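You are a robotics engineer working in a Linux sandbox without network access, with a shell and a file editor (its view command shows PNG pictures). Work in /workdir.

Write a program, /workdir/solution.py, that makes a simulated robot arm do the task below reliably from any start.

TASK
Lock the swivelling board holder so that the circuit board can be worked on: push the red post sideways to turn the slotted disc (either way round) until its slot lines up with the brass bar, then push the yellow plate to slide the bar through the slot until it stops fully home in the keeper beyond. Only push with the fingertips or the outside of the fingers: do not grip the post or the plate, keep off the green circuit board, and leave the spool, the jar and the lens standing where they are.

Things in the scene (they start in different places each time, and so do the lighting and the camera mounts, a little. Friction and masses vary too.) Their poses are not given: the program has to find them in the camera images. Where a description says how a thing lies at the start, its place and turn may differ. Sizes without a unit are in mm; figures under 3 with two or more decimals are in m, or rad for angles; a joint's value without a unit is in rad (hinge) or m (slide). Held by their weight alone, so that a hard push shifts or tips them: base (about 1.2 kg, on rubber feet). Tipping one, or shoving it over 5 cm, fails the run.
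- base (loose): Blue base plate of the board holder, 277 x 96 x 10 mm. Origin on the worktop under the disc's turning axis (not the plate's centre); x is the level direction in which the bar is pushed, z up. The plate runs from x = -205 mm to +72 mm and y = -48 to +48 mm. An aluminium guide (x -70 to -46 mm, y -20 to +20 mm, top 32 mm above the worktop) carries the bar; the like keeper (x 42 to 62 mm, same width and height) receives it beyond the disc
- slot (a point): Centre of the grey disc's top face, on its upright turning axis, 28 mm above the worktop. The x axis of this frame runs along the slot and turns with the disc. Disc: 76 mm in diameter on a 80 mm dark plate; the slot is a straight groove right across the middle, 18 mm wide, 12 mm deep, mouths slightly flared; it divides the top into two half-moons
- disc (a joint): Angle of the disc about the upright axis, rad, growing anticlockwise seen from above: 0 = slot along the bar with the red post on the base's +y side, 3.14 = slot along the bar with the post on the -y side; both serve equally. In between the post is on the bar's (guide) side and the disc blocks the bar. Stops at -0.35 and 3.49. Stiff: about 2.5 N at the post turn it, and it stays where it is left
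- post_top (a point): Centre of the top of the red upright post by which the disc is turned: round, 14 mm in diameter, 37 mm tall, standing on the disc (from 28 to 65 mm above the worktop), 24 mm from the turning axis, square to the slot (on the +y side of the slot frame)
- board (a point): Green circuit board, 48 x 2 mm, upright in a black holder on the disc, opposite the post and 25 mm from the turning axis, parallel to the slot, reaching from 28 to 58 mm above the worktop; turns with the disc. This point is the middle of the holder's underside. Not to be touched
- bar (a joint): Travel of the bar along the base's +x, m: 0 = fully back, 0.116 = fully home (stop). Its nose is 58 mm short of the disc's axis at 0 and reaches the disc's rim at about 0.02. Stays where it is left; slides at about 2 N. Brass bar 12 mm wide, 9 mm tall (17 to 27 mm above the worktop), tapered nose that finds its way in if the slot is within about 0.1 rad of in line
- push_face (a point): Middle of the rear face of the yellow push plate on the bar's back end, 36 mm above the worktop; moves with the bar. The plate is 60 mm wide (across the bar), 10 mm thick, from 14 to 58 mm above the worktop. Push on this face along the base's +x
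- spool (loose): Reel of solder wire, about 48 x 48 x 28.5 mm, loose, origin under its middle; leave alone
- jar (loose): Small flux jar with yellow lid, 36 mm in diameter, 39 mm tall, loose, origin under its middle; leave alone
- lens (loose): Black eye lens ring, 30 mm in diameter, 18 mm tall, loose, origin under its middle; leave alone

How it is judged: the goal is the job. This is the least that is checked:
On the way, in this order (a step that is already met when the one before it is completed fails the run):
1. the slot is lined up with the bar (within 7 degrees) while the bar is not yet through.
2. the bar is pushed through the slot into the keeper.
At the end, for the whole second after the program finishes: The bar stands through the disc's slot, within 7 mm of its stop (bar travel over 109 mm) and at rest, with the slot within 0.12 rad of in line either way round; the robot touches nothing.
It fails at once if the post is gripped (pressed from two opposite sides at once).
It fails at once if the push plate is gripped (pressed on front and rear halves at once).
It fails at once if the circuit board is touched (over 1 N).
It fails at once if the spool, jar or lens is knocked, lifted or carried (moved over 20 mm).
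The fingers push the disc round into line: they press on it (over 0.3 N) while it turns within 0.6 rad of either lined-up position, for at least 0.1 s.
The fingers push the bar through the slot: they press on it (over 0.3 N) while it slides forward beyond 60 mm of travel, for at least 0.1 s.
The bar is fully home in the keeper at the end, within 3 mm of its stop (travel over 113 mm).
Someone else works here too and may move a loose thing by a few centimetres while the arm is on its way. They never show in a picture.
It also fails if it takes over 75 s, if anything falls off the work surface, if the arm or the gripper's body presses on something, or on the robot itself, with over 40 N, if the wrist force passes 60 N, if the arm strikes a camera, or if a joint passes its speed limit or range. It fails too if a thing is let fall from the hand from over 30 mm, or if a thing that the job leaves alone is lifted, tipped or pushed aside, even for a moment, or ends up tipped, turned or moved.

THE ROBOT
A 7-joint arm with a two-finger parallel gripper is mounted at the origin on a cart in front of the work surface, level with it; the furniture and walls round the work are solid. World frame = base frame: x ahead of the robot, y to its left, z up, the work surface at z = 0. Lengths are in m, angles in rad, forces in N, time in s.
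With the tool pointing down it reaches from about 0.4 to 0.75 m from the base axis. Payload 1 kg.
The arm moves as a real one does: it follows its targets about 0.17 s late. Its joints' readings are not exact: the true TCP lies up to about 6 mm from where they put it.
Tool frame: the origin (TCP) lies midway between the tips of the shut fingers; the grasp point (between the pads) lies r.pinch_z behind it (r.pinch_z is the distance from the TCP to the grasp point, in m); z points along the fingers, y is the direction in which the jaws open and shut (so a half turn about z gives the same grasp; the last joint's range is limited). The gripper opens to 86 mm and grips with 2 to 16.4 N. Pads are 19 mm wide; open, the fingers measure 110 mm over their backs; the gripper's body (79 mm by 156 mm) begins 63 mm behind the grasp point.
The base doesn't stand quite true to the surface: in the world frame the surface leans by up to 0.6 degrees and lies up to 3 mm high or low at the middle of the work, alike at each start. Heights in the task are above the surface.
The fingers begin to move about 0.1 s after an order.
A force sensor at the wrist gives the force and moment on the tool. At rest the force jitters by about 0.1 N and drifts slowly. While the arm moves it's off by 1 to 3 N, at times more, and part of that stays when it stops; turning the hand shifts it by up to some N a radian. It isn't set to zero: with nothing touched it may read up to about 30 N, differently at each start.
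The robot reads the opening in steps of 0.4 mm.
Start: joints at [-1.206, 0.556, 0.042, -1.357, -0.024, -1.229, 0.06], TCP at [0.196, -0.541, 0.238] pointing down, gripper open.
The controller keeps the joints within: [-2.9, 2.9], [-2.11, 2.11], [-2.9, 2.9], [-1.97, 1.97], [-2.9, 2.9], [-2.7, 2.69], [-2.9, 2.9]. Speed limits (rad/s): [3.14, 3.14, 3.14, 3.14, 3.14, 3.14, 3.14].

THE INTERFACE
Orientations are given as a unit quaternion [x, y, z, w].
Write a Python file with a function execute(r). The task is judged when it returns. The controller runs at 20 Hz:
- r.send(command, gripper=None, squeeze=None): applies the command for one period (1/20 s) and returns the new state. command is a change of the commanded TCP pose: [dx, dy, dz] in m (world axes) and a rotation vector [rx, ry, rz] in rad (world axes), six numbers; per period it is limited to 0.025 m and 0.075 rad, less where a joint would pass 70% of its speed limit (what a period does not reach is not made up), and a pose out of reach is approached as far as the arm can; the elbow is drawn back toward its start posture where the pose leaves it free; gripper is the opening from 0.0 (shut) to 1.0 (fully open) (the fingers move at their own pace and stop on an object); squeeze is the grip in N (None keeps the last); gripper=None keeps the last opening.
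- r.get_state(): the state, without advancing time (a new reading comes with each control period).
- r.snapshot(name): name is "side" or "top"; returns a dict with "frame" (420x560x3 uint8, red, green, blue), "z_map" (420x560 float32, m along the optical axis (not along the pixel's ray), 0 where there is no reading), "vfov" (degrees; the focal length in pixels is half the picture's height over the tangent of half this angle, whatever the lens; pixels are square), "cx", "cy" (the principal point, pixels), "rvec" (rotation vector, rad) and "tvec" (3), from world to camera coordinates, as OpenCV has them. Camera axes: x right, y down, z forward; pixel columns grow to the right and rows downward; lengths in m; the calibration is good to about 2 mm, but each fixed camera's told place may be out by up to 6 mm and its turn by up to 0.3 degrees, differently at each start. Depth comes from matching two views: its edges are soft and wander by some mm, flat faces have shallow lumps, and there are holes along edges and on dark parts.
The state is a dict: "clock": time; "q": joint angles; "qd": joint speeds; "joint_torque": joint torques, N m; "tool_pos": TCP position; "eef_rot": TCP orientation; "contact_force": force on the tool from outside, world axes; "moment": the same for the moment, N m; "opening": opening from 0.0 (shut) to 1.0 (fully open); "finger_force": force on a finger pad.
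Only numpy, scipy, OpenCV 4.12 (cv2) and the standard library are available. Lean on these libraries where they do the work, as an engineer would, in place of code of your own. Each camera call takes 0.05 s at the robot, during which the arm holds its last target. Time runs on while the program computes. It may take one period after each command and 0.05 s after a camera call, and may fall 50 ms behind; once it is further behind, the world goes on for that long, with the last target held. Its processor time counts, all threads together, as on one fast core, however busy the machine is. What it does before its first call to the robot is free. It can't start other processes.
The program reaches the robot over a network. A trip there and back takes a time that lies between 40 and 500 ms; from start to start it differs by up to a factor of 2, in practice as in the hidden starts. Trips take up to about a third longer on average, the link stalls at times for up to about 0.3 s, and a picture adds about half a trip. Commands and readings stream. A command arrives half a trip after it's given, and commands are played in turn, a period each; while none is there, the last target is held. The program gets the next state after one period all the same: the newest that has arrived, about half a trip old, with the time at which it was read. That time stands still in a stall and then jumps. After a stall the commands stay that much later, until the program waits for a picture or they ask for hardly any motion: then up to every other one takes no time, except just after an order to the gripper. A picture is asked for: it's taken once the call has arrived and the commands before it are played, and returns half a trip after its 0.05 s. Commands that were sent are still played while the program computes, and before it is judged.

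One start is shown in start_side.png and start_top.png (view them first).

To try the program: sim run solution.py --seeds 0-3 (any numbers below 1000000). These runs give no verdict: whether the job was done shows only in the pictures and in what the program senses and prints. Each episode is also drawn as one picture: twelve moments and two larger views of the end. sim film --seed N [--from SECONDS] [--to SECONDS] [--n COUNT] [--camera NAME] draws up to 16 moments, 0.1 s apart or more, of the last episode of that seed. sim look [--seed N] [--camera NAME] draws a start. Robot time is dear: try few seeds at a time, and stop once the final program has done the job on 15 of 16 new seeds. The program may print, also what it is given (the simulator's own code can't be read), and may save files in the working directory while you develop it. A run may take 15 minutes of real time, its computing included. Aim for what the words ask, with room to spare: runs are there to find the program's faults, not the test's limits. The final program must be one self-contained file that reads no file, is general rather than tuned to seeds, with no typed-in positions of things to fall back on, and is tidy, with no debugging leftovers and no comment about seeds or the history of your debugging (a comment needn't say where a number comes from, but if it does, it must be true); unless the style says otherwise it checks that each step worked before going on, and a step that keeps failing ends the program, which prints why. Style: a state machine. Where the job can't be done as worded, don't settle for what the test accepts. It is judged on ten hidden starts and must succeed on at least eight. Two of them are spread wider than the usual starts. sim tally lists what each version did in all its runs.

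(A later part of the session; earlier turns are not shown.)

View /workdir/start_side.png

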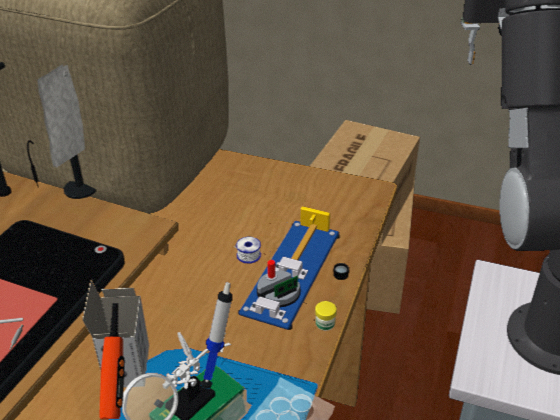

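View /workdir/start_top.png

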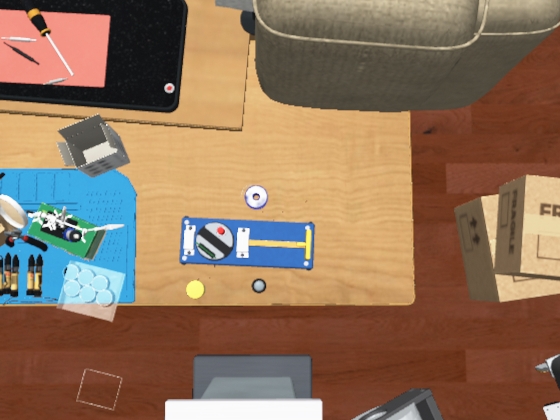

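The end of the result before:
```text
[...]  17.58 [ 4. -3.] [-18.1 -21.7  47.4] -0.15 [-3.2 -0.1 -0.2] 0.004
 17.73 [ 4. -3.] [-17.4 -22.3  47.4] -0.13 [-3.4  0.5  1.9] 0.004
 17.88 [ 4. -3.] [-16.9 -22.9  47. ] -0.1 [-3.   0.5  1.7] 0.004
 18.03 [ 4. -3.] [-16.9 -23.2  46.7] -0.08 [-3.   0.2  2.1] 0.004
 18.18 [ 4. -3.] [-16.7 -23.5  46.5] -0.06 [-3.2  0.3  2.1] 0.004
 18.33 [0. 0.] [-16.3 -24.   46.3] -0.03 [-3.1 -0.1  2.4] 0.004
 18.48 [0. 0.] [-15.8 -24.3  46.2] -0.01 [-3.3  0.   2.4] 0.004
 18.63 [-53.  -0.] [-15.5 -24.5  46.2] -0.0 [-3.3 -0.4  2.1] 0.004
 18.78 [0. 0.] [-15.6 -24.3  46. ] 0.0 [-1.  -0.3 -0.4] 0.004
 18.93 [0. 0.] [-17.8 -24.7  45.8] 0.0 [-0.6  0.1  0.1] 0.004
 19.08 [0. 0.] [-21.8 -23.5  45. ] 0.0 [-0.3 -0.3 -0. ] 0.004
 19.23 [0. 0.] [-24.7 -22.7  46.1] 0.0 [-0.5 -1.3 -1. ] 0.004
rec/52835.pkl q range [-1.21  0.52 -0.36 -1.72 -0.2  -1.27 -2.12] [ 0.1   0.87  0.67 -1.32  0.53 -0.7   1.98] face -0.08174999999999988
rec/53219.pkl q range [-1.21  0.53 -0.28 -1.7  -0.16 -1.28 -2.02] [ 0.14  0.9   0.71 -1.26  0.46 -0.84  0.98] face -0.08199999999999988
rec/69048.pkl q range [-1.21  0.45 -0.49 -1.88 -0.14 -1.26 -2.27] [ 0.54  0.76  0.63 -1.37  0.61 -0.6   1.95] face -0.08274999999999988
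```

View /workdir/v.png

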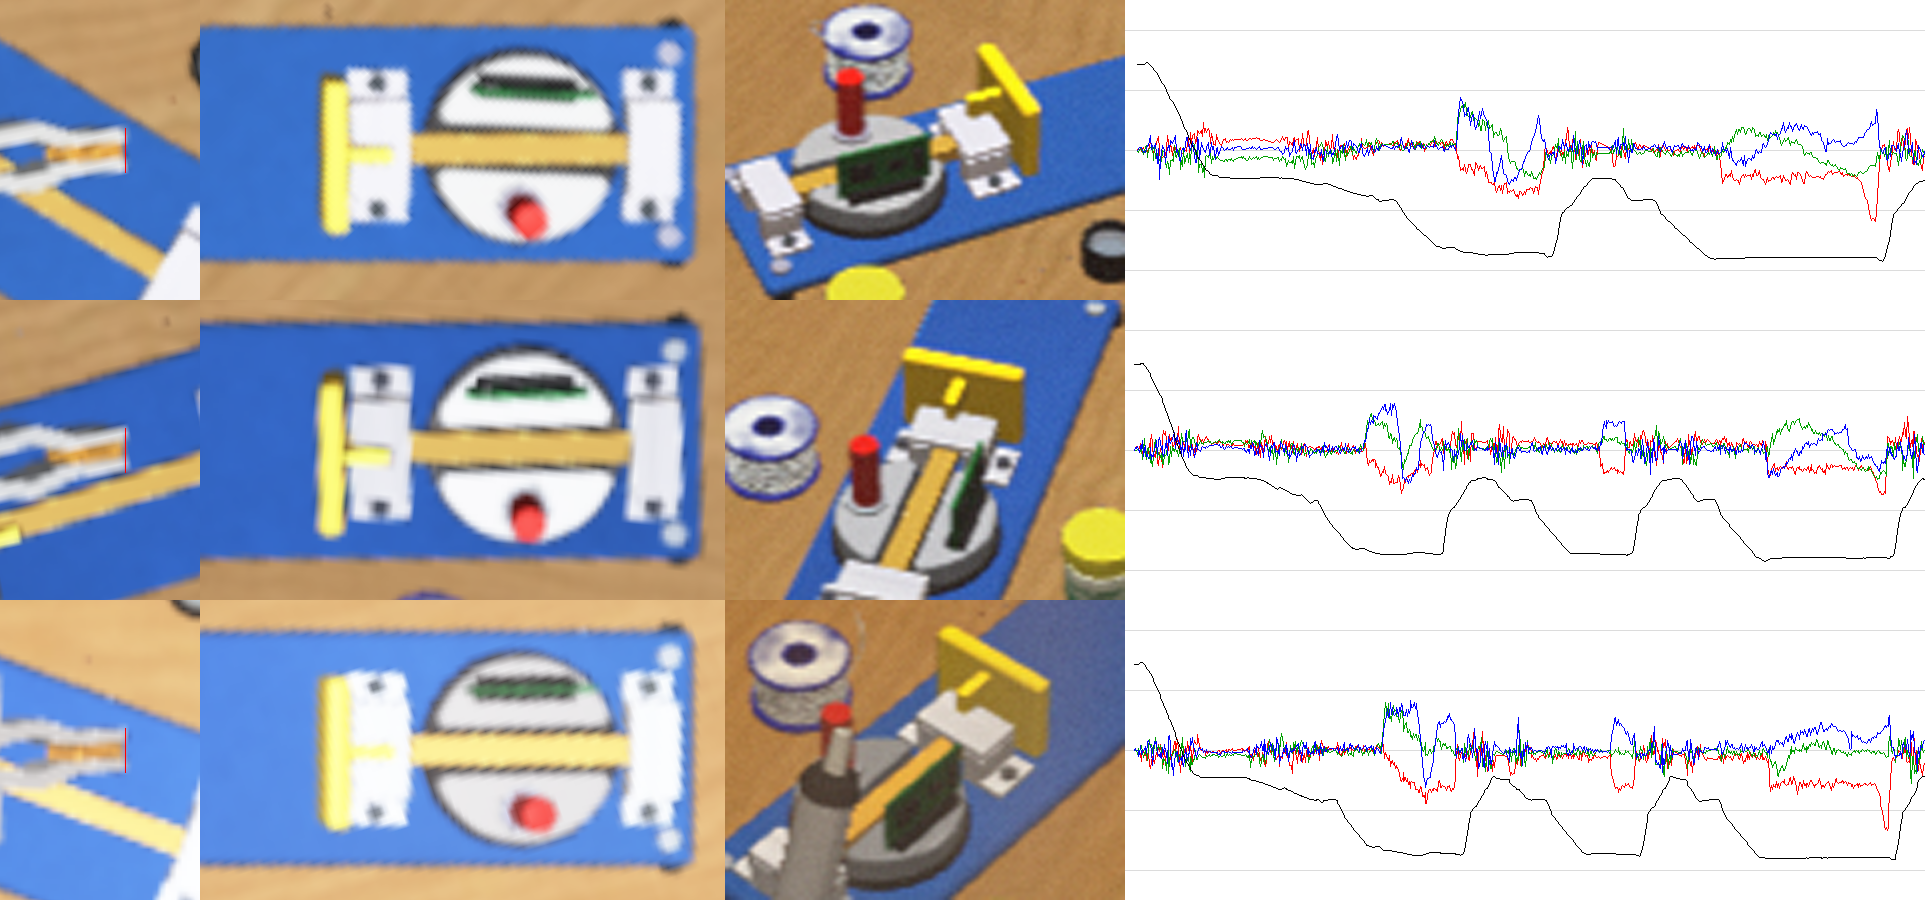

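```bash
cd /workdir; sed -n '1,62p;280,$p' solution.py; awk 'length>100' solution.py
(cat solution.py; cat <<'E'

class Fake:
    def __init__(s,r): s.r=r; s.n=0; s.send=r.send; s.get_state=r.get_state
    def snapshot(s,n):
        d=dict(s.r.snapshot(n)); s.n+=1
        if s.n<=2: d['frame']=np.roll(d['frame'],(6,12),(0,1))
        return d
def execute(r): Job(Fake(r)).run()
E
) > fake.py; sim run fake.py --seeds 12
```

```text
"""Lock the board holder: turn the disc into line by its post, then slide the bar home.

Both pushes are made with the flat back of a shut finger. The holder is measured in the top
camera's colour picture; showing the fingertips to the same camera ties it to the arm.
Lengths are in m, angles in rad, forces in N, times in s.
"""
from collections import Counter, deque
from dataclasses import dataclass
from enum import Enum, auto

import cv2
import numpy as np
from scipy.ndimage import map_coordinates
from scipy.optimize import least_squares
from scipy.spatial.transform import Rotation

# The holder, in its own frame.
BASE_REAR, BASE_FRONT, BASE_HALF_WIDTH = -0.205, 0.072, 0.048
BASE_BOTTOM, BASE_TOP = 0.002, 0.010
DISC_TOP = 0.028
POST_ARM, POST_RADIUS, POST_TOP = 0.024, 0.007, 0.065
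PLATE_TOP, PLATE_THICKNESS = 0.058, 0.010
FACE_HOME = -0.082              # x of the push face with the bar at its stop
BAR_STROKE, BAR_DRAG = 0.116, 2.0

# The robot.
PERIOD = 0.05
PAD_HALF_WIDTH = 0.0095
FINGER_BACK = 0.0084            # from the TCP to the back of a shut finger, near its tip
UPRIGHT_REACH = 0.47            # nearer the base axis than this, the hand leans outward
HAND_LENGTH = 0.31              # from the wrist to the TCP

# Motion.
TRAVEL_Z, HOVER_Z, POST_PUSH_Z, PLATE_PUSH_Z = 0.12, 0.085, 0.046, 0.042
TRAVEL_SPEED, TURN_RATE = 0.28, 0.85
LOWER_SPEED, POST_SPEED, BAR_SPEED, CREEP_SPEED = 0.022, 0.014, 0.028, 0.004
STAND_OFF = 0.009               # gap at which the finger comes down behind what it will push
POST_SINK = 0.005               # m per rad; the sinking finger's friction holds the base down
SHOW_LEAN = 0.8                 # lean that brings the fingertips out from under the hand

# Checks.
LANDING_FORCE, BLOCKED_FORCE = 5.0, 14.0
JAM_FORCE = 4.5                 # along the bar; little more than this slides the whole base
SEATED_RISE = 1.7               # above the force at which the bar slides
SLOT_AIM, SLOT_LIMIT = 0.06, 0.085
HOME_TOLERANCE = 0.002
HURRY_TIME, LAST_START_TIME = 44.0, 60.0
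MAX_TRIES = 4

# Colours as OpenCV HSV ranges.
BLUE = [((104, 85, 50), (120, 255, 255))]
SURELY_BLUE = [((106, 115, 80), (115, 255, 255))]
RED = [((0, 130, 110), (6, 255, 255)), ((172, 130, 110), (180, 255, 255))]
YELLOW = [((23, 80, 150), (36, 255, 255))]


class StepFailed(Exception):
    """A step did not work; the scene is looked at afresh before anything is tried again."""


def unit(angle):
    """Level unit vector with the given heading."""
def orientation(pose):
    return Rotation.from_rotvec([*pose[3:5], 0]) * Rotation.from_euler("xz", [np.pi, pose[5]])


def hand_pose(point, yaw):
    """Fingers down at a point, leaning only as far as the elbow's range requires."""
    lean = max(0.0, UPRIGHT_REACH - np.hypot(*point[:2])) / HAND_LENGTH
    return np.r_[point, lean * unit(azimuth(point) + np.pi / 2)[:2], yaw]


def pushing_yaw(point, heading):
    """Hand yaw that faces a finger's back along the heading, with the least wrist twist."""
    return azimuth(point) + wrap(heading - np.pi / 2 - azimuth(point), np.pi)


class Arm:
    def __init__(self, robot):
        self.robot = robot
        self.state = robot.get_state()
        self.pose = self.measured_pose()
        self.forces = deque([self.state["contact_force"]], maxlen=5)
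        self.trail = deque(maxlen=30)

    @property
    def force(self):
        """Wrist force, averaged over the last few readings."""
        return np.mean(self.forces, axis=0)

    def measured_pose(self):
        rotation = Rotation.from_quat(self.state["eef_rot"])
        lean, _ = Rotation.align_vectors(rotation.apply([0, 0, 1]), [0, 0, -1])
        yaw = azimuth((lean.inv() * rotation).apply([1, 0, 0]))
        return np.r_[self.state["tool_pos"], lean.as_rotvec()[:2], yaw]

    def look(self, camera):
        return View(self.robot.snapshot(camera))

    def step(self, pose):
        turn = (orientation(pose) * orientation(self.pose).inv()).as_rotvec()
        self.state = self.robot.send(np.r_[pose[:3] - self.pose[:3], turn])
        self.forces.append(self.state["contact_force"])
        self.trail.append(self.state["tool_pos"])
        self.pose = pose

    def move(self, goal, speed=TRAVEL_SPEED):
        """Smooth move through free space."""
        start, change = self.pose, goal - self.pose
        distance = np.linalg.norm(change[:3])
        duration = max(distance / speed, np.linalg.norm(change[3:]) / TURN_RATE,
                       2.0 * np.sqrt(distance))
        for t in np.linspace(0, 1, int(duration / PERIOD) + 3)[1:]:
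            self.step(start + change * t * t * (3 - 2 * t))

    def feel_along(self, poses, stop):
        """Play one pose per period; return False as soon as stop() holds."""
        for pose in poses:
            self.step(pose)
            if stop():
                return False
        return True

    def feel_to(self, goal, speed, stop):
        count = int(np.linalg.norm(goal[:3] - self.pose[:3]) / (speed * PERIOD)) + 2
        return self.feel_along(np.linspace(self.pose, goal, count)[1:], stop)

    def hold(self, duration):
        for _ in range(round(duration / PERIOD)):
            self.step(self.pose)

    def rezero(self):
        """Count further moves from the read pose.

        The joints stick and take a second or two to close on their target, so this is only
        right after a long hold in free space.
        """
        self.pose = self.measured_pose()

    def set_jaws(self, opening):
        deadline = self.state["clock"] + 3.0
        while abs(self.state["opening"] - opening) > 0.015:
            if self.state["clock"] > deadline:
                raise StepFailed("the jaws do not reach their opening")
            self.state = self.robot.send(np.zeros(6), gripper=opening, squeeze=16.0)

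    def rise(self):
        if self.pose[2] < HOVER_Z:
            self.move(np.r_[self.pose[:2], HOVER_Z + 0.005, self.pose[3:]])


# ---------------------------------------------------------------- the job

class State(Enum):
    SURVEY = auto()
    CALIBRATE = auto()
    TURN_DISC = auto()
    SLIDE_BAR = auto()
    DONE = auto()


class Job:
    def __init__(self, robot):
        self.arm = Arm(robot)
        self.holder = None          # as last seen by the top camera
        self.side_view = None       # taken at the same time, to notice if the base is moved
        self.offset = None          # from the top camera's world to the arm's
        self.last_push = None       # where the arm thinks it left the post, and which way it pushed

    def run(self):
        steps = {State.SURVEY: self.survey, State.CALIBRATE: self.calibrate,
                 State.TURN_DISC: self.turn_disc, State.SLIDE_BAR: self.slide_bar}
        tries, reasons = Counter(), {}
        state = State.SURVEY
        while state is not State.DONE:
            if tries[state] >= MAX_TRIES:
                reason = reasons.get(state, "its result stays out of tolerance")
                print(f"Giving up: {state.name} keeps failing: {reason}.")
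                return
            if state is not State.SURVEY and self.clock > LAST_START_TIME:
                print(f"Giving up: no time is left for {state.name}.")
                return
            tries[state] += 1
            try:
                state = steps[state]()
                tries[State.SURVEY] = 0
            except StepFailed as failure:
                self.report(f"{state.name} failed: {failure}")
                reasons[state], state = failure, State.SURVEY
        self.report("the holder is locked")

    def report(self, text):
        print(f"{self.clock:5.1f} s  {text}")

    @property
    def clock(self):
        return self.arm.state["clock"]

    def survey(self):
        """Measure the holder with the arm out of the picture and choose the next step."""
        self.clear_view()
        holder = self.holder = measure_holder(self.arm.look("top"))
        self.side_view = self.arm.look("side")
        self.report(f"slot {holder.slot_error:+.3f} rad out of line, "
                    f"bar travel {holder.travel * 1000:.1f} mm")
        self.learn_from_push()
        return self.next_step()

    def next_step(self):
        holder = self.holder
        if holder.travel > BAR_STROKE - HOME_TOLERANCE:
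            return State.DONE
        if self.offset is None:
            return State.CALIBRATE
        tolerance = SLOT_AIM if self.clock < HURRY_TIME else SLOT_LIMIT
        if abs(holder.slot_error) > tolerance and holder.travel < BAR_STROKE / 2:
            return State.TURN_DISC
        return State.SLIDE_BAR

    def calibrate(self):
        """Show the fingertips to the top camera, over the plain middle of the base."""
        arm, base = self.arm, self.holder.base
        camera = arm.look("top").eye
        backdrop = base.to_world([-0.115, 0.025, BASE_TOP])
        point = backdrop + (camera - backdrop) * (TRAVEL_Z - BASE_TOP) / camera[2]
        outward = azimuth(point)
        arm.set_jaws(1.0)
        arm.move(np.r_[point, SHOW_LEAN * unit(outward)[:2], outward + np.pi / 2])
        arm.hold(1.0)
        opened = arm.look("top")
        arm.set_jaws(0.0)
        arm.hold(0.3)
        arm.rezero()
        self.offset = measure_hand_offset(opened, arm.look("top"), arm.state["tool_pos"],
                                          Rotation.from_quat(arm.state["eef_rot"]))
        self.report(f"camera-to-arm offset {np.round(self.offset[:2] * 1000, 1)} mm")
        self.require_unmoved()
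        return self.next_step()

    def turn_disc(self):
        """Push the post along its circle to the nearer lined-up angle, turning the hand with it."""
        arm, holder = self.arm, self.holder
        base = Frame(holder.base.origin + self.offset, holder.base.yaw)
        start, goal = holder.disc, holder.disc - holder.slot_error
        sense = np.sign(goal - start)

        def heading(angle):
            return base.yaw + angle + np.pi / 2 + sense * np.pi / 2

        halfway = (start + goal) / 2
        yaw = pushing_yaw(base.origin, heading(halfway))

        def behind_post(angle, gap=0.0):
            post = at_height(post_position(base, angle), POST_PUSH_Z + POST_SINK * abs(goal - angle))
            point = post - (POST_RADIUS + FINGER_BACK + gap) * unit(heading(angle))
            return hand_pose(point, yaw + angle - halfway)

        def blocked():
            return np.linalg.norm(arm.force - untouched) > BLOCKED_FORCE

        def arc(first, last, speed):
            count = int(abs(last - first) * POST_ARM / (speed * PERIOD)) + 2
            return [behind_post(angle) for angle in np.linspace(first, last, count)]

        # Sweep most of the way, pause while the joints catch up, then creep.
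        near = goal - sense * min(abs(goal - start), 0.16)
        path = (arc(start, near, POST_SPEED) + [behind_post(near)] * round(0.6 / PERIOD)
                + arc(near, goal, CREEP_SPEED))
        end, forward = path[-1], unit(heading(goal))
        untouched = self.lower_to(behind_post(start, STAND_OFF))
        if arm.feel_to(path[0], POST_SPEED, blocked) and arm.feel_along(path, blocked):
            # Stay until the readings show the finger has arrived.
            arm.feel_along([end] * round(2.5 / PERIOD),
                           lambda: (end[:3] - arm.state["tool_pos"]) @ forward < 0.0005)
        free = not blocked()
        furthest = self.withdraw(heading(halfway + arm.pose[5] - yaw))
        if not free:
            raise StepFailed("the finger met too much resistance at the post")
        self.last_push = (furthest + (POST_RADIUS + FINGER_BACK) * forward, forward)
        return State.SURVEY

    def slide_bar(self):
        """Push the plate along the base, slowly over the last stretch, until the stop is felt."""
        arm, holder = self.arm, self.holder
        base = Frame(holder.base.origin + self.offset, holder.base.yaw)
        yaw = pushing_yaw(base.to_world([FACE_HOME, 0, 0]), base.yaw)
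        forward = unit(base.yaw)

        def behind_face(x):
            return hand_pose(base.to_world([x - FINGER_BACK, 0, PLATE_PUSH_Z]), yaw)

        def resists(limit):
            load = untouched - arm.force
            return load @ forward > limit or np.linalg.norm(load) > BLOCKED_FORCE

        start = holder.face - 1.5 * STAND_OFF
        untouched = self.lower_to(behind_face(start))
        path = [behind_face(x) for x in np.arange(start, FACE_HOME - 0.006, BAR_SPEED * PERIOD)]
        free = arm.feel_along(path, lambda: resists(JAM_FORCE))
        if free:
            arm.hold(0.5)
            sliding = max((untouched - arm.force) @ forward, BAR_DRAG)
            arm.feel_to(behind_face(FACE_HOME + 0.008), CREEP_SPEED,
                        lambda: resists(sliding + SEATED_RISE))
        self.withdraw(base.yaw)
        if not free:
            raise StepFailed("the bar jammed")
        return State.SURVEY

    def clear_view(self):
        """Swing the arm to the right of the holder, out of both cameras' way."""
        if self.holder is None:
            return
        corners = self.holder.base.to_world([[x, y, 0] for x in (BASE_REAR, BASE_FRONT)
                                             for y in (-BASE_HALF_WIDTH, BASE_HALF_WIDTH)])
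        bearing = min(azimuth(corners).min() - 0.36, azimuth(self.arm.pose) - 0.1)
        self.arm.rise()
        self.arm.move(hand_pose(at_height(0.52 * unit(bearing), TRAVEL_Z), self.arm.pose[5]))
        self.arm.hold(0.3)

    def lower_to(self, pose):
        """Come down on a pose from above; return the force read there with nothing touched."""
        arm = self.arm
        hover = np.r_[pose[:2], HOVER_Z, pose[3:]]
        arm.move(hover + [0, 0, 0.015, 0, 0, 0])
        arm.hold(0.7)
        self.require_unmoved()
        rest = arm.force[2]
        arm.move(hover)
        if not arm.feel_to(pose, LOWER_SPEED,
                           lambda: arm.state["contact_force"][2] - rest > LANDING_FORCE):
            arm.rise()
            raise StepFailed("the finger met something on its way down")
        return arm.force

    def withdraw(self, heading):
        """Back the finger off what it was pushing and lift it; return the furthest it got."""
        arm, forward = self.arm, unit(heading)
        arm.move(arm.pose - np.r_[STAND_OFF * forward, 0, 0, 0])
        arm.hold(0.2)
        arm.rise()
        return max(arm.trail, key=lambda point: point @ forward)

    def require_unmoved(self):
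        if base_has_moved(self.side_view, self.arm.look("side")):
            raise StepFailed("the holder has been moved")

    def learn_from_push(self):
        """Refine the offset along the last push, from where the camera sees the post was left."""
        if self.last_push is None:
            return
        (expected, forward), self.last_push = self.last_push, None
        miss = expected - post_position(self.holder.base, self.holder.disc) - self.offset
        if np.linalg.norm(miss[:2]) < 0.01:
            self.offset = self.offset + (miss @ forward) * forward


def execute(r):
    Job(r).run()
            post = at_height(post_position(base, angle), POST_PUSH_Z + POST_SINK * abs(goal - angle))
seed 12: ran (36.09 s)
  peaks (forces smoothed over 0.04 s; joint_speed as a share of its limit): {'wrist_N': 5.52, 'joint_speed': 0.39}
  printed:
      0.0 s  slot +1.283 rad out of line, bar travel 3.8 mm
      6.2 s  camera-to-arm offset [ 0.4 -7.8] mm
      6.2 s  CALIBRATE failed: the holder has been moved
      8.1 s  slot +1.285 rad out of line, bar travel 2.5 mm
     20.2 s  slot -0.047 rad out of line, bar travel 2.8 mm
     34.3 s  slot -0.047 rad out of line, bar travel 116.0 mm
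     34.3 s  the holder is locked
seed 12 drawn, picture: /workdir/pics/film_23_12.png
1 run
```

```bash
cd /workdir; python3 - <<'E'
s=open('solution.py').read()
def rep(a,b):
    global s
    assert s.count(a)==1,a
    s=s.replace(a,b)
rep("def move(self, goal, speed=TRAVEL_SPEED):","def move(self, goal):")
rep("max(distance / speed, np","max(distance / TRAVEL_SPEED, np")
rep("""            post = at_height(post_position(base, angle), POST_PUSH_Z + POST_SINK * abs(goal - angle))
""","""            height = POST_PUSH_Z + POST_SINK * abs(goal - angle)
            post = at_height(post_position(base, angle), height)
""")
rep('''        self.holder = None          # as last seen by the top camera
''','''        self.top_view = None
        self.holder = None          # as measured in the top view
''')
rep('''        holder = self.holder = measure_holder(self.arm.look("top"))
''','''        self.top_view = self.arm.look("top")
        holder = self.holder = measure_holder(self.top_view)
''')
rep('''        arm, base = self.arm, self.holder.base
        camera = arm.look("top").eye
''','''        arm, base, camera = self.arm, self.holder.base, self.top_view.eye
''')
rep("""so this is only
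        right after a long hold in free space.""","""so call this only
        after a long hold in free space.""")
open('solution.py','w').write(s)
E
sim run solution.py --seeds 100-107
```

```text
seed 100: ran (33.67 s, 0.29 s of it while the program computed)
  peaks (forces smoothed over 0.04 s; joint_speed as a share of its limit): {'wrist_N': 6.44, 'joint_speed': 0.48}
  printed:
      0.0 s  slot -0.657 rad out of line, bar travel 7.3 mm
      6.1 s  camera-to-arm offset [1.5 5.8] mm
     18.3 s  slot -0.042 rad out of line, bar travel 7.3 mm
     32.0 s  slot -0.041 rad out of line, bar travel 116.3 mm
     32.0 s  the holder is locked
seed 101: ran (32.72 s, 0.15 s of it while the program computed)
  peaks (forces smoothed over 0.04 s; joint_speed as a share of its limit): {'wrist_N': 5.69, 'joint_speed': 0.53}
  printed:
      0.0 s  slot +1.170 rad out of line, bar travel 10.5 mm
      6.1 s  camera-to-arm offset [-0. -3.] mm
     17.4 s  slot +0.012 rad out of line, bar travel 10.8 mm
     31.0 s  slot +0.012 rad out of line, bar travel 116.0 mm
     31.0 s  the holder is locked
seed 102: ran (34.88 s)
  peaks (forces smoothed over 0.04 s; joint_speed as a share of its limit): {'wrist_N': 5.83, 'joint_speed': 0.45}
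  printed:
      0.0 s  slot -1.214 rad out of line, bar travel 5.3 mm
      5.6 s  camera-to-arm offset [-6.5 -6.9] mm
     19.4 s  slot -0.002 rad out of line, bar travel 5.3 mm
     33.2 s  slot -0.002 rad out of line, bar travel 116.0 mm
     33.2 s  the holder is locked
seed 103: ran (45.02 s, 0.07 s of it while the program computed)
  peaks (forces smoothed over 0.04 s; joint_speed as a share of its limit): {'wrist_N': 5.73, 'joint_speed': 0.45}
  printed:
      0.0 s  slot -0.874 rad out of line, bar travel 1.0 mm
      5.9 s  camera-to-arm offset [ -1.2 -14.8] mm
     18.9 s  slot +0.064 rad out of line, bar travel 1.0 mm
     28.9 s  slot -0.019 rad out of line, bar travel 1.0 mm
     43.2 s  slot -0.019 rad out of line, bar travel 115.8 mm
     43.2 s  the holder is locked
seed 104: ran (33.53 s, 0.38 s of it while the program computed)
  peaks (forces smoothed over 0.04 s; joint_speed as a share of its limit): {'wrist_N': 7.22, 'joint_speed': 0.51}
  printed:
      0.0 s  slot +1.329 rad out of line, bar travel 9.3 mm
      6.3 s  camera-to-arm offset [ 6.9 -4.2] mm
     18.1 s  slot +0.030 rad out of line, bar travel 9.0 mm
     31.9 s  slot +0.031 rad out of line, bar travel 115.8 mm
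     31.9 s  the holder is locked
seed 105: ran (33.47 s, 0.2 s of it while the program computed)
  peaks (forces smoothed over 0.04 s; joint_speed as a share of its limit): {'wrist_N': 5.56, 'joint_speed': 0.48}
  printed:
      0.0 s  slot +1.370 rad out of line, bar travel 2.0 mm
      6.0 s  camera-to-arm offset [ -4.3 -11.5] mm
     17.6 s  slot -0.016 rad out of line, bar travel 2.0 mm
     31.8 s  slot -0.016 rad out of line, bar travel 115.8 mm
     31.8 s  the holder is locked
seed 106: ran (33.98 s)
  peaks (forces smoothed over 0.04 s; joint_speed as a share of its limit): {'wrist_N': 5.94, 'joint_speed': 0.46}
  printed:
      0.0 s  slot -0.673 rad out of line, bar travel 1.5 mm
      5.7 s  camera-to-arm offset [0.4 0.4] mm
     18.3 s  slot -0.036 rad out of line, bar travel 1.5 mm
     32.3 s  slot -0.037 rad out of line, bar travel 115.8 mm
     32.3 s  the holder is locked
seed 107: ran (33.98 s)
  peaks (forces smoothed over 0.04 s; joint_speed as a share of its limit): {'wrist_N': 4.77, 'joint_speed': 0.38}
  printed:
      0.0 s  slot +1.553 rad out of line, bar travel 1.3 mm
      6.0 s  camera-to-arm offset [3.1 0.7] mm
     17.8 s  slot +0.019 rad out of line, bar travel 1.3 mm
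     32.2 s  slot +0.020 rad out of line, bar travel 116.3 mm
     32.2 s  the holder is locked
seed 100 drawn, picture: /workdir/pics/film_31_100.png
seed 101 drawn, picture: /workdir/pics/film_31_101.png
seed 102 drawn, picture: /workdir/pics/film_31_102.png
seed 103 drawn, picture: /workdir/pics/film_31_103.png
seed 104 drawn, picture: /workdir/pics/film_31_104.png
seed 105 drawn, picture: /workdir/pics/film_31_105.png
seed 106 drawn, picture: /workdir/pics/film_31_106.png
seed 107 drawn, picture: /workdir/pics/film_31_107.png
8 run
```

```bash
cd /workdir; sim run solution.py --seeds 108-115; python3 - <<'E'
import cv2,glob,numpy as np
A=[];B=[]
for s in range(100,116):
    im=cv2.imread(glob.glob('pics/film_*_%d.png'%s)[0])
    a=im[675+110:675+350,150:450].copy();cv2.putText(a,str(s),(3,20),0,.7,(255,255,255),2);A.append(cv2.resize(a,None,fx=1.6,fy=1.6,interpolation=cv2.INTER_CUBIC))
    f=im[80:200,80:230];l=im[450+80:450+200,900+80:900+230];B.append(cv2.resize(cv2.addWeighted(f,.5,l,.5,0),None,fx=3.2,fy=3.2,interpolation=cv2.INTER_CUBIC))
for n,X in(('v.png',A),('v2.png',B)):cv2.imwrite(n,np.vstack([np.hstack(X[i:i+4]) for i in range(0,16,4)]))
E
sim tally
```

View /workdir/v.png

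View /workdir/v2.png

```text
seed 108: ran (42.52 s)
  peaks (forces smoothed over 0.04 s; joint_speed as a share of its limit): {'wrist_N': 6.02, 'joint_speed': 0.5}
  printed:
      0.0 s  slot +1.065 rad out of line, bar travel 1.3 mm
      5.7 s  camera-to-arm offset [-0.3  1.1] mm
     17.0 s  slot -0.066 rad out of line, bar travel 1.0 mm
     26.8 s  slot +0.005 rad out of line, bar travel 1.0 mm
     40.9 s  slot +0.005 rad out of line, bar travel 116.5 mm
     40.9 s  the holder is locked
seed 109: ran (36.83 s, 0.53 s of it while the program computed)
  peaks (forces smoothed over 0.04 s; joint_speed as a share of its limit): {'wrist_N': 6.56, 'joint_speed': 0.45}
  printed:
      0.0 s  slot -1.382 rad out of line, bar travel 2.0 mm
      6.4 s  camera-to-arm offset [-0.1  6. ] mm
     21.2 s  slot -0.047 rad out of line, bar travel 2.3 mm
     35.2 s  slot -0.046 rad out of line, bar travel 116.3 mm
     35.2 s  the holder is locked
seed 110: ran (43.92 s, 0.42 s of it while the program computed)
  peaks (forces smoothed over 0.04 s; joint_speed as a share of its limit): {'wrist_N': 5.96, 'joint_speed': 0.52}
  printed:
      0.0 s  slot +1.066 rad out of line, bar travel 11.3 mm
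      6.7 s  camera-to-arm offset [10.5 -2.6] mm
     18.1 s  slot -0.071 rad out of line, bar travel 11.3 mm
     28.1 s  slot +0.017 rad out of line, bar travel 11.3 mm
     42.1 s  slot +0.018 rad out of line, bar travel 117.0 mm
     42.1 s  the holder is locked
seed 111: ran (35.4 s, 0.62 s of it while the program computed)
  peaks (forces smoothed over 0.04 s; joint_speed as a share of its limit): {'wrist_N': 5.66, 'joint_speed': 0.48}
  printed:
      0.0 s  slot -1.053 rad out of line, bar travel 1.0 mm
      6.6 s  camera-to-arm offset [1.9 3.1] mm
     19.4 s  slot -0.019 rad out of line, bar travel 1.0 mm
     33.6 s  slot -0.019 rad out of line, bar travel 115.8 mm
     33.6 s  the holder is locked
seed 112: ran (42.91 s, 0.05 s of it while the program computed)
  peaks (forces smoothed over 0.04 s; joint_speed as a share of its limit): {'wrist_N': 7.56, 'joint_speed': 0.47}
  printed:
      0.0 s  slot +0.750 rad out of line, bar travel 5.0 mm
      5.9 s  camera-to-arm offset [ -3.1 -10.7] mm
     17.6 s  slot -0.076 rad out of line, bar travel 5.0 mm
     27.4 s  slot -0.010 rad out of line, bar travel 5.0 mm
     41.3 s  slot -0.010 rad out of line, bar travel 115.8 mm
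     41.3 s  the holder is locked
seed 113: ran (42.95 s, 0.15 s of it while the program computed)
  peaks (forces smoothed over 0.04 s; joint_speed as a share of its limit): {'wrist_N': 5.06, 'joint_speed': 0.41}
  printed:
      0.0 s  slot +1.498 rad out of line, bar travel 11.8 mm
      6.0 s  camera-to-arm offset [-3.7 -7.4] mm
     17.7 s  slot -0.095 rad out of line, bar travel 11.8 mm
     27.5 s  slot +0.006 rad out of line, bar travel 11.8 mm
     41.3 s  slot +0.007 rad out of line, bar travel 116.3 mm
     41.3 s  the holder is locked
seed 114: ran (46.13 s, 0.61 s of it while the program computed)
  peaks (forces smoothed over 0.04 s; joint_speed as a share of its limit): {'wrist_N': 6.13, 'joint_speed': 0.47}
  printed:
      0.0 s  slot -1.362 rad out of line, bar travel 7.5 mm
      6.2 s  camera-to-arm offset [6.8 3.4] mm
     20.0 s  slot -0.099 rad out of line, bar travel 7.5 mm
     30.3 s  slot -0.002 rad out of line, bar travel 7.5 mm
     44.4 s  slot -0.001 rad out of line, bar travel 116.0 mm
     44.4 s  the holder is locked
seed 115: ran (32.96 s, 0.2 s of it while the program computed)
  peaks (forces smoothed over 0.04 s; joint_speed as a share of its limit): {'wrist_N': 5.94, 'joint_speed': 0.5}
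  printed:
      0.0 s  slot +0.601 rad out of line, bar travel 1.5 mm
      6.0 s  camera-to-arm offset [ 3.2 -3.5] mm
     16.7 s  slot +0.002 rad out of line, bar travel 1.5 mm
     31.1 s  slot +0.003 rad out of line, bar travel 116.0 mm
     31.1 s  the holder is locked
seed 108 drawn, picture: /workdir/pics/film_39_108.png
seed 109 drawn, picture: /workdir/pics/film_39_109.png
seed 110 drawn, picture: /workdir/pics/film_39_110.png
seed 111 drawn, picture: /workdir/pics/film_39_111.png
seed 112 drawn, picture: /workdir/pics/film_39_112.png
seed 113 drawn, picture: /workdir/pics/film_39_113.png
seed 114 drawn, picture: /workdir/pics/film_39_114.png
seed 115 drawn, picture: /workdir/pics/film_39_115.png
8 run
version 1, cap.py: 4 runs, on seeds 0-3; peak wrist force 0 N, highest fall 0 mm, largest shift of a thing to be left alone 0 mm
version 2, exp1.py: 1 runs, on seeds 1; peak wrist force 16 N, highest fall 0 mm, largest shift of a thing to be left alone 0 mm
version 3, dbg.py: 2 runs, on seeds 0-1; peak wrist force 8 N, highest fall 0 mm, largest shift of a thing to be left alone 0 mm
version 4, dbg.py: 6 runs, on seeds 2-7; peak wrist force 7 N, highest fall 0 mm, largest shift of a thing to be left alone 0 mm
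version 5, dbg.py: 6 runs, on seeds 4-5,8-11; peak wrist force 7 N, highest fall 0 mm, largest shift of a thing to be left alone 0 mm
version 6, dbg.py: 3 runs, on seeds 4,9-10; peak wrist force 6 N, highest fall 0 mm, largest shift of a thing to be left alone 0 mm
version 7, fake.py: 1 runs, on seeds 12; peak wrist force 6 N, highest fall 0 mm, largest shift of a thing to be left alone 0 mm
version 8, solution.py as it stands: 16 runs, on seeds 100-115; peak wrist force 8 N, highest fall 0 mm, largest shift of a thing to be left alone 0 mm
```

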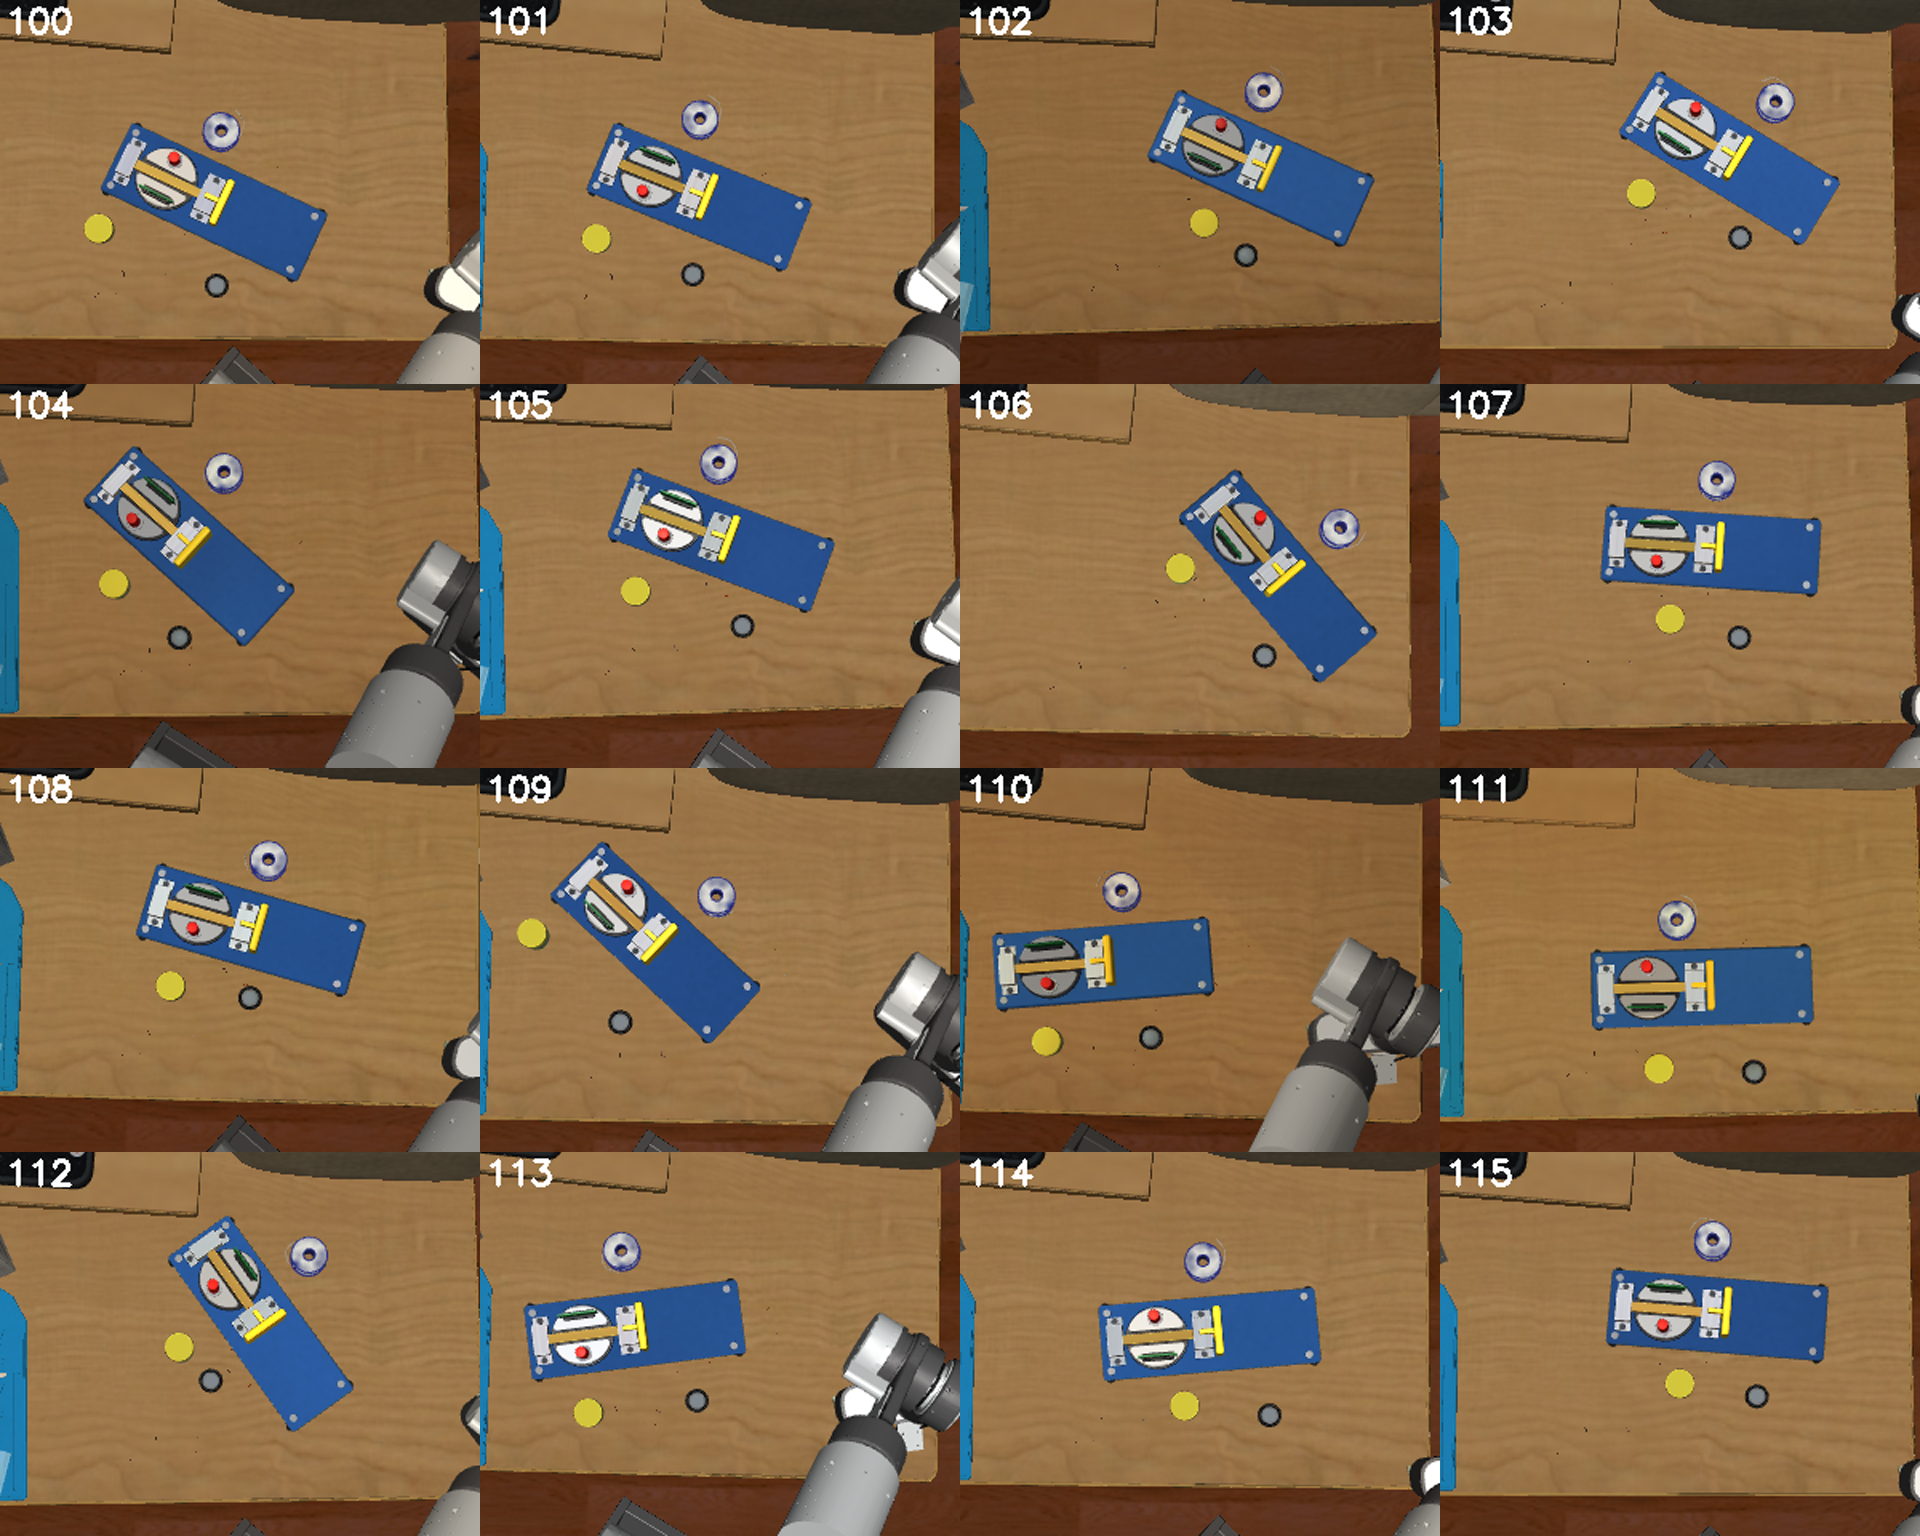

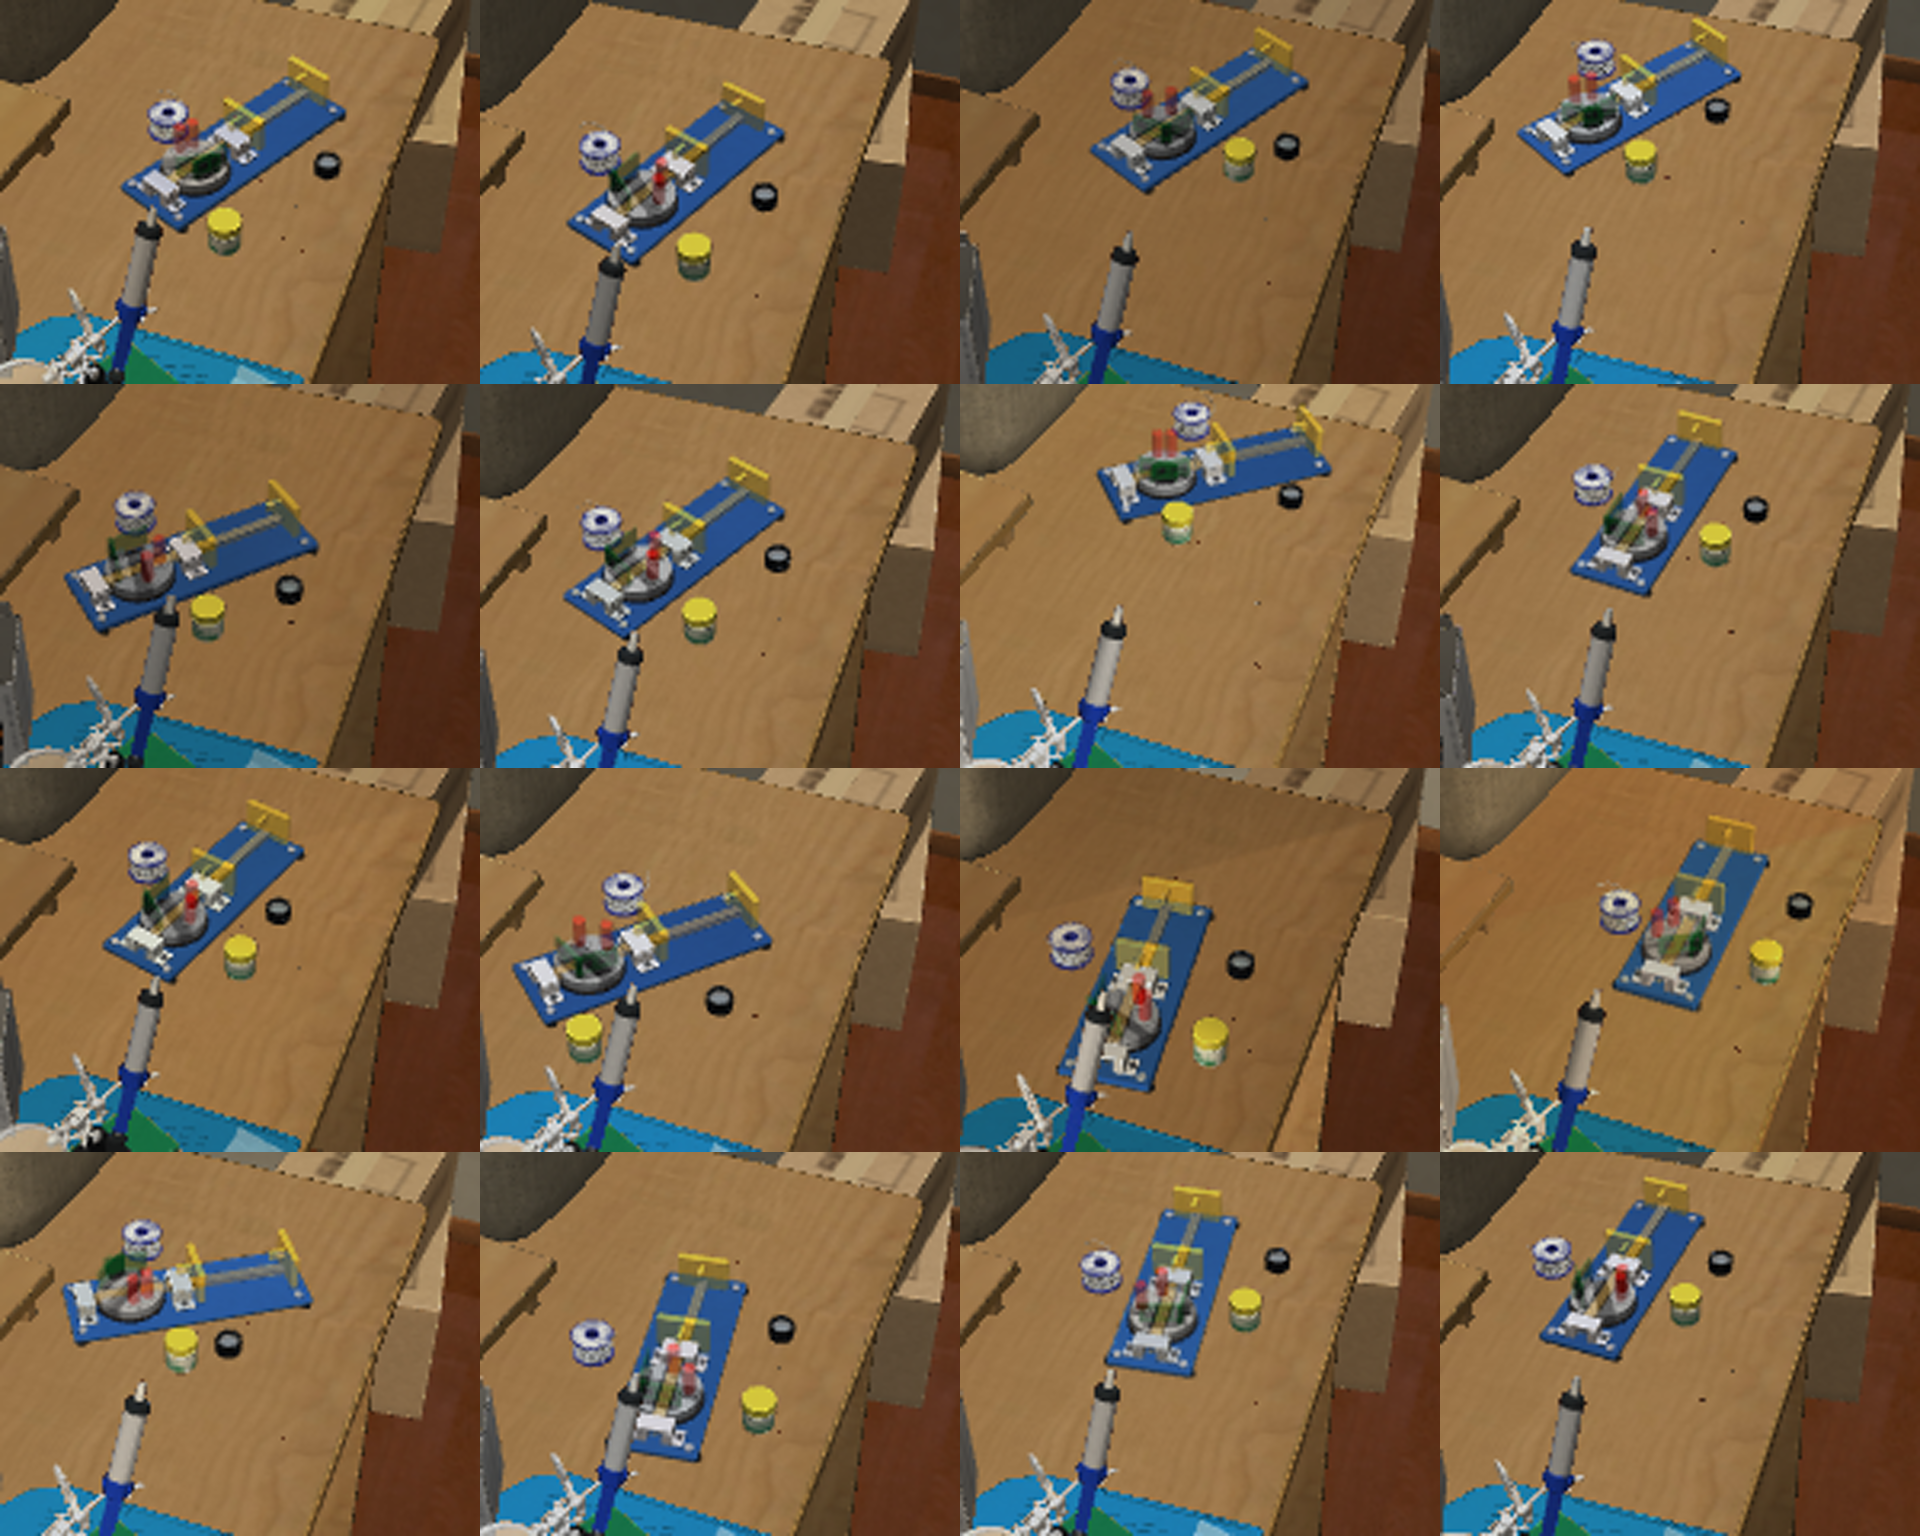

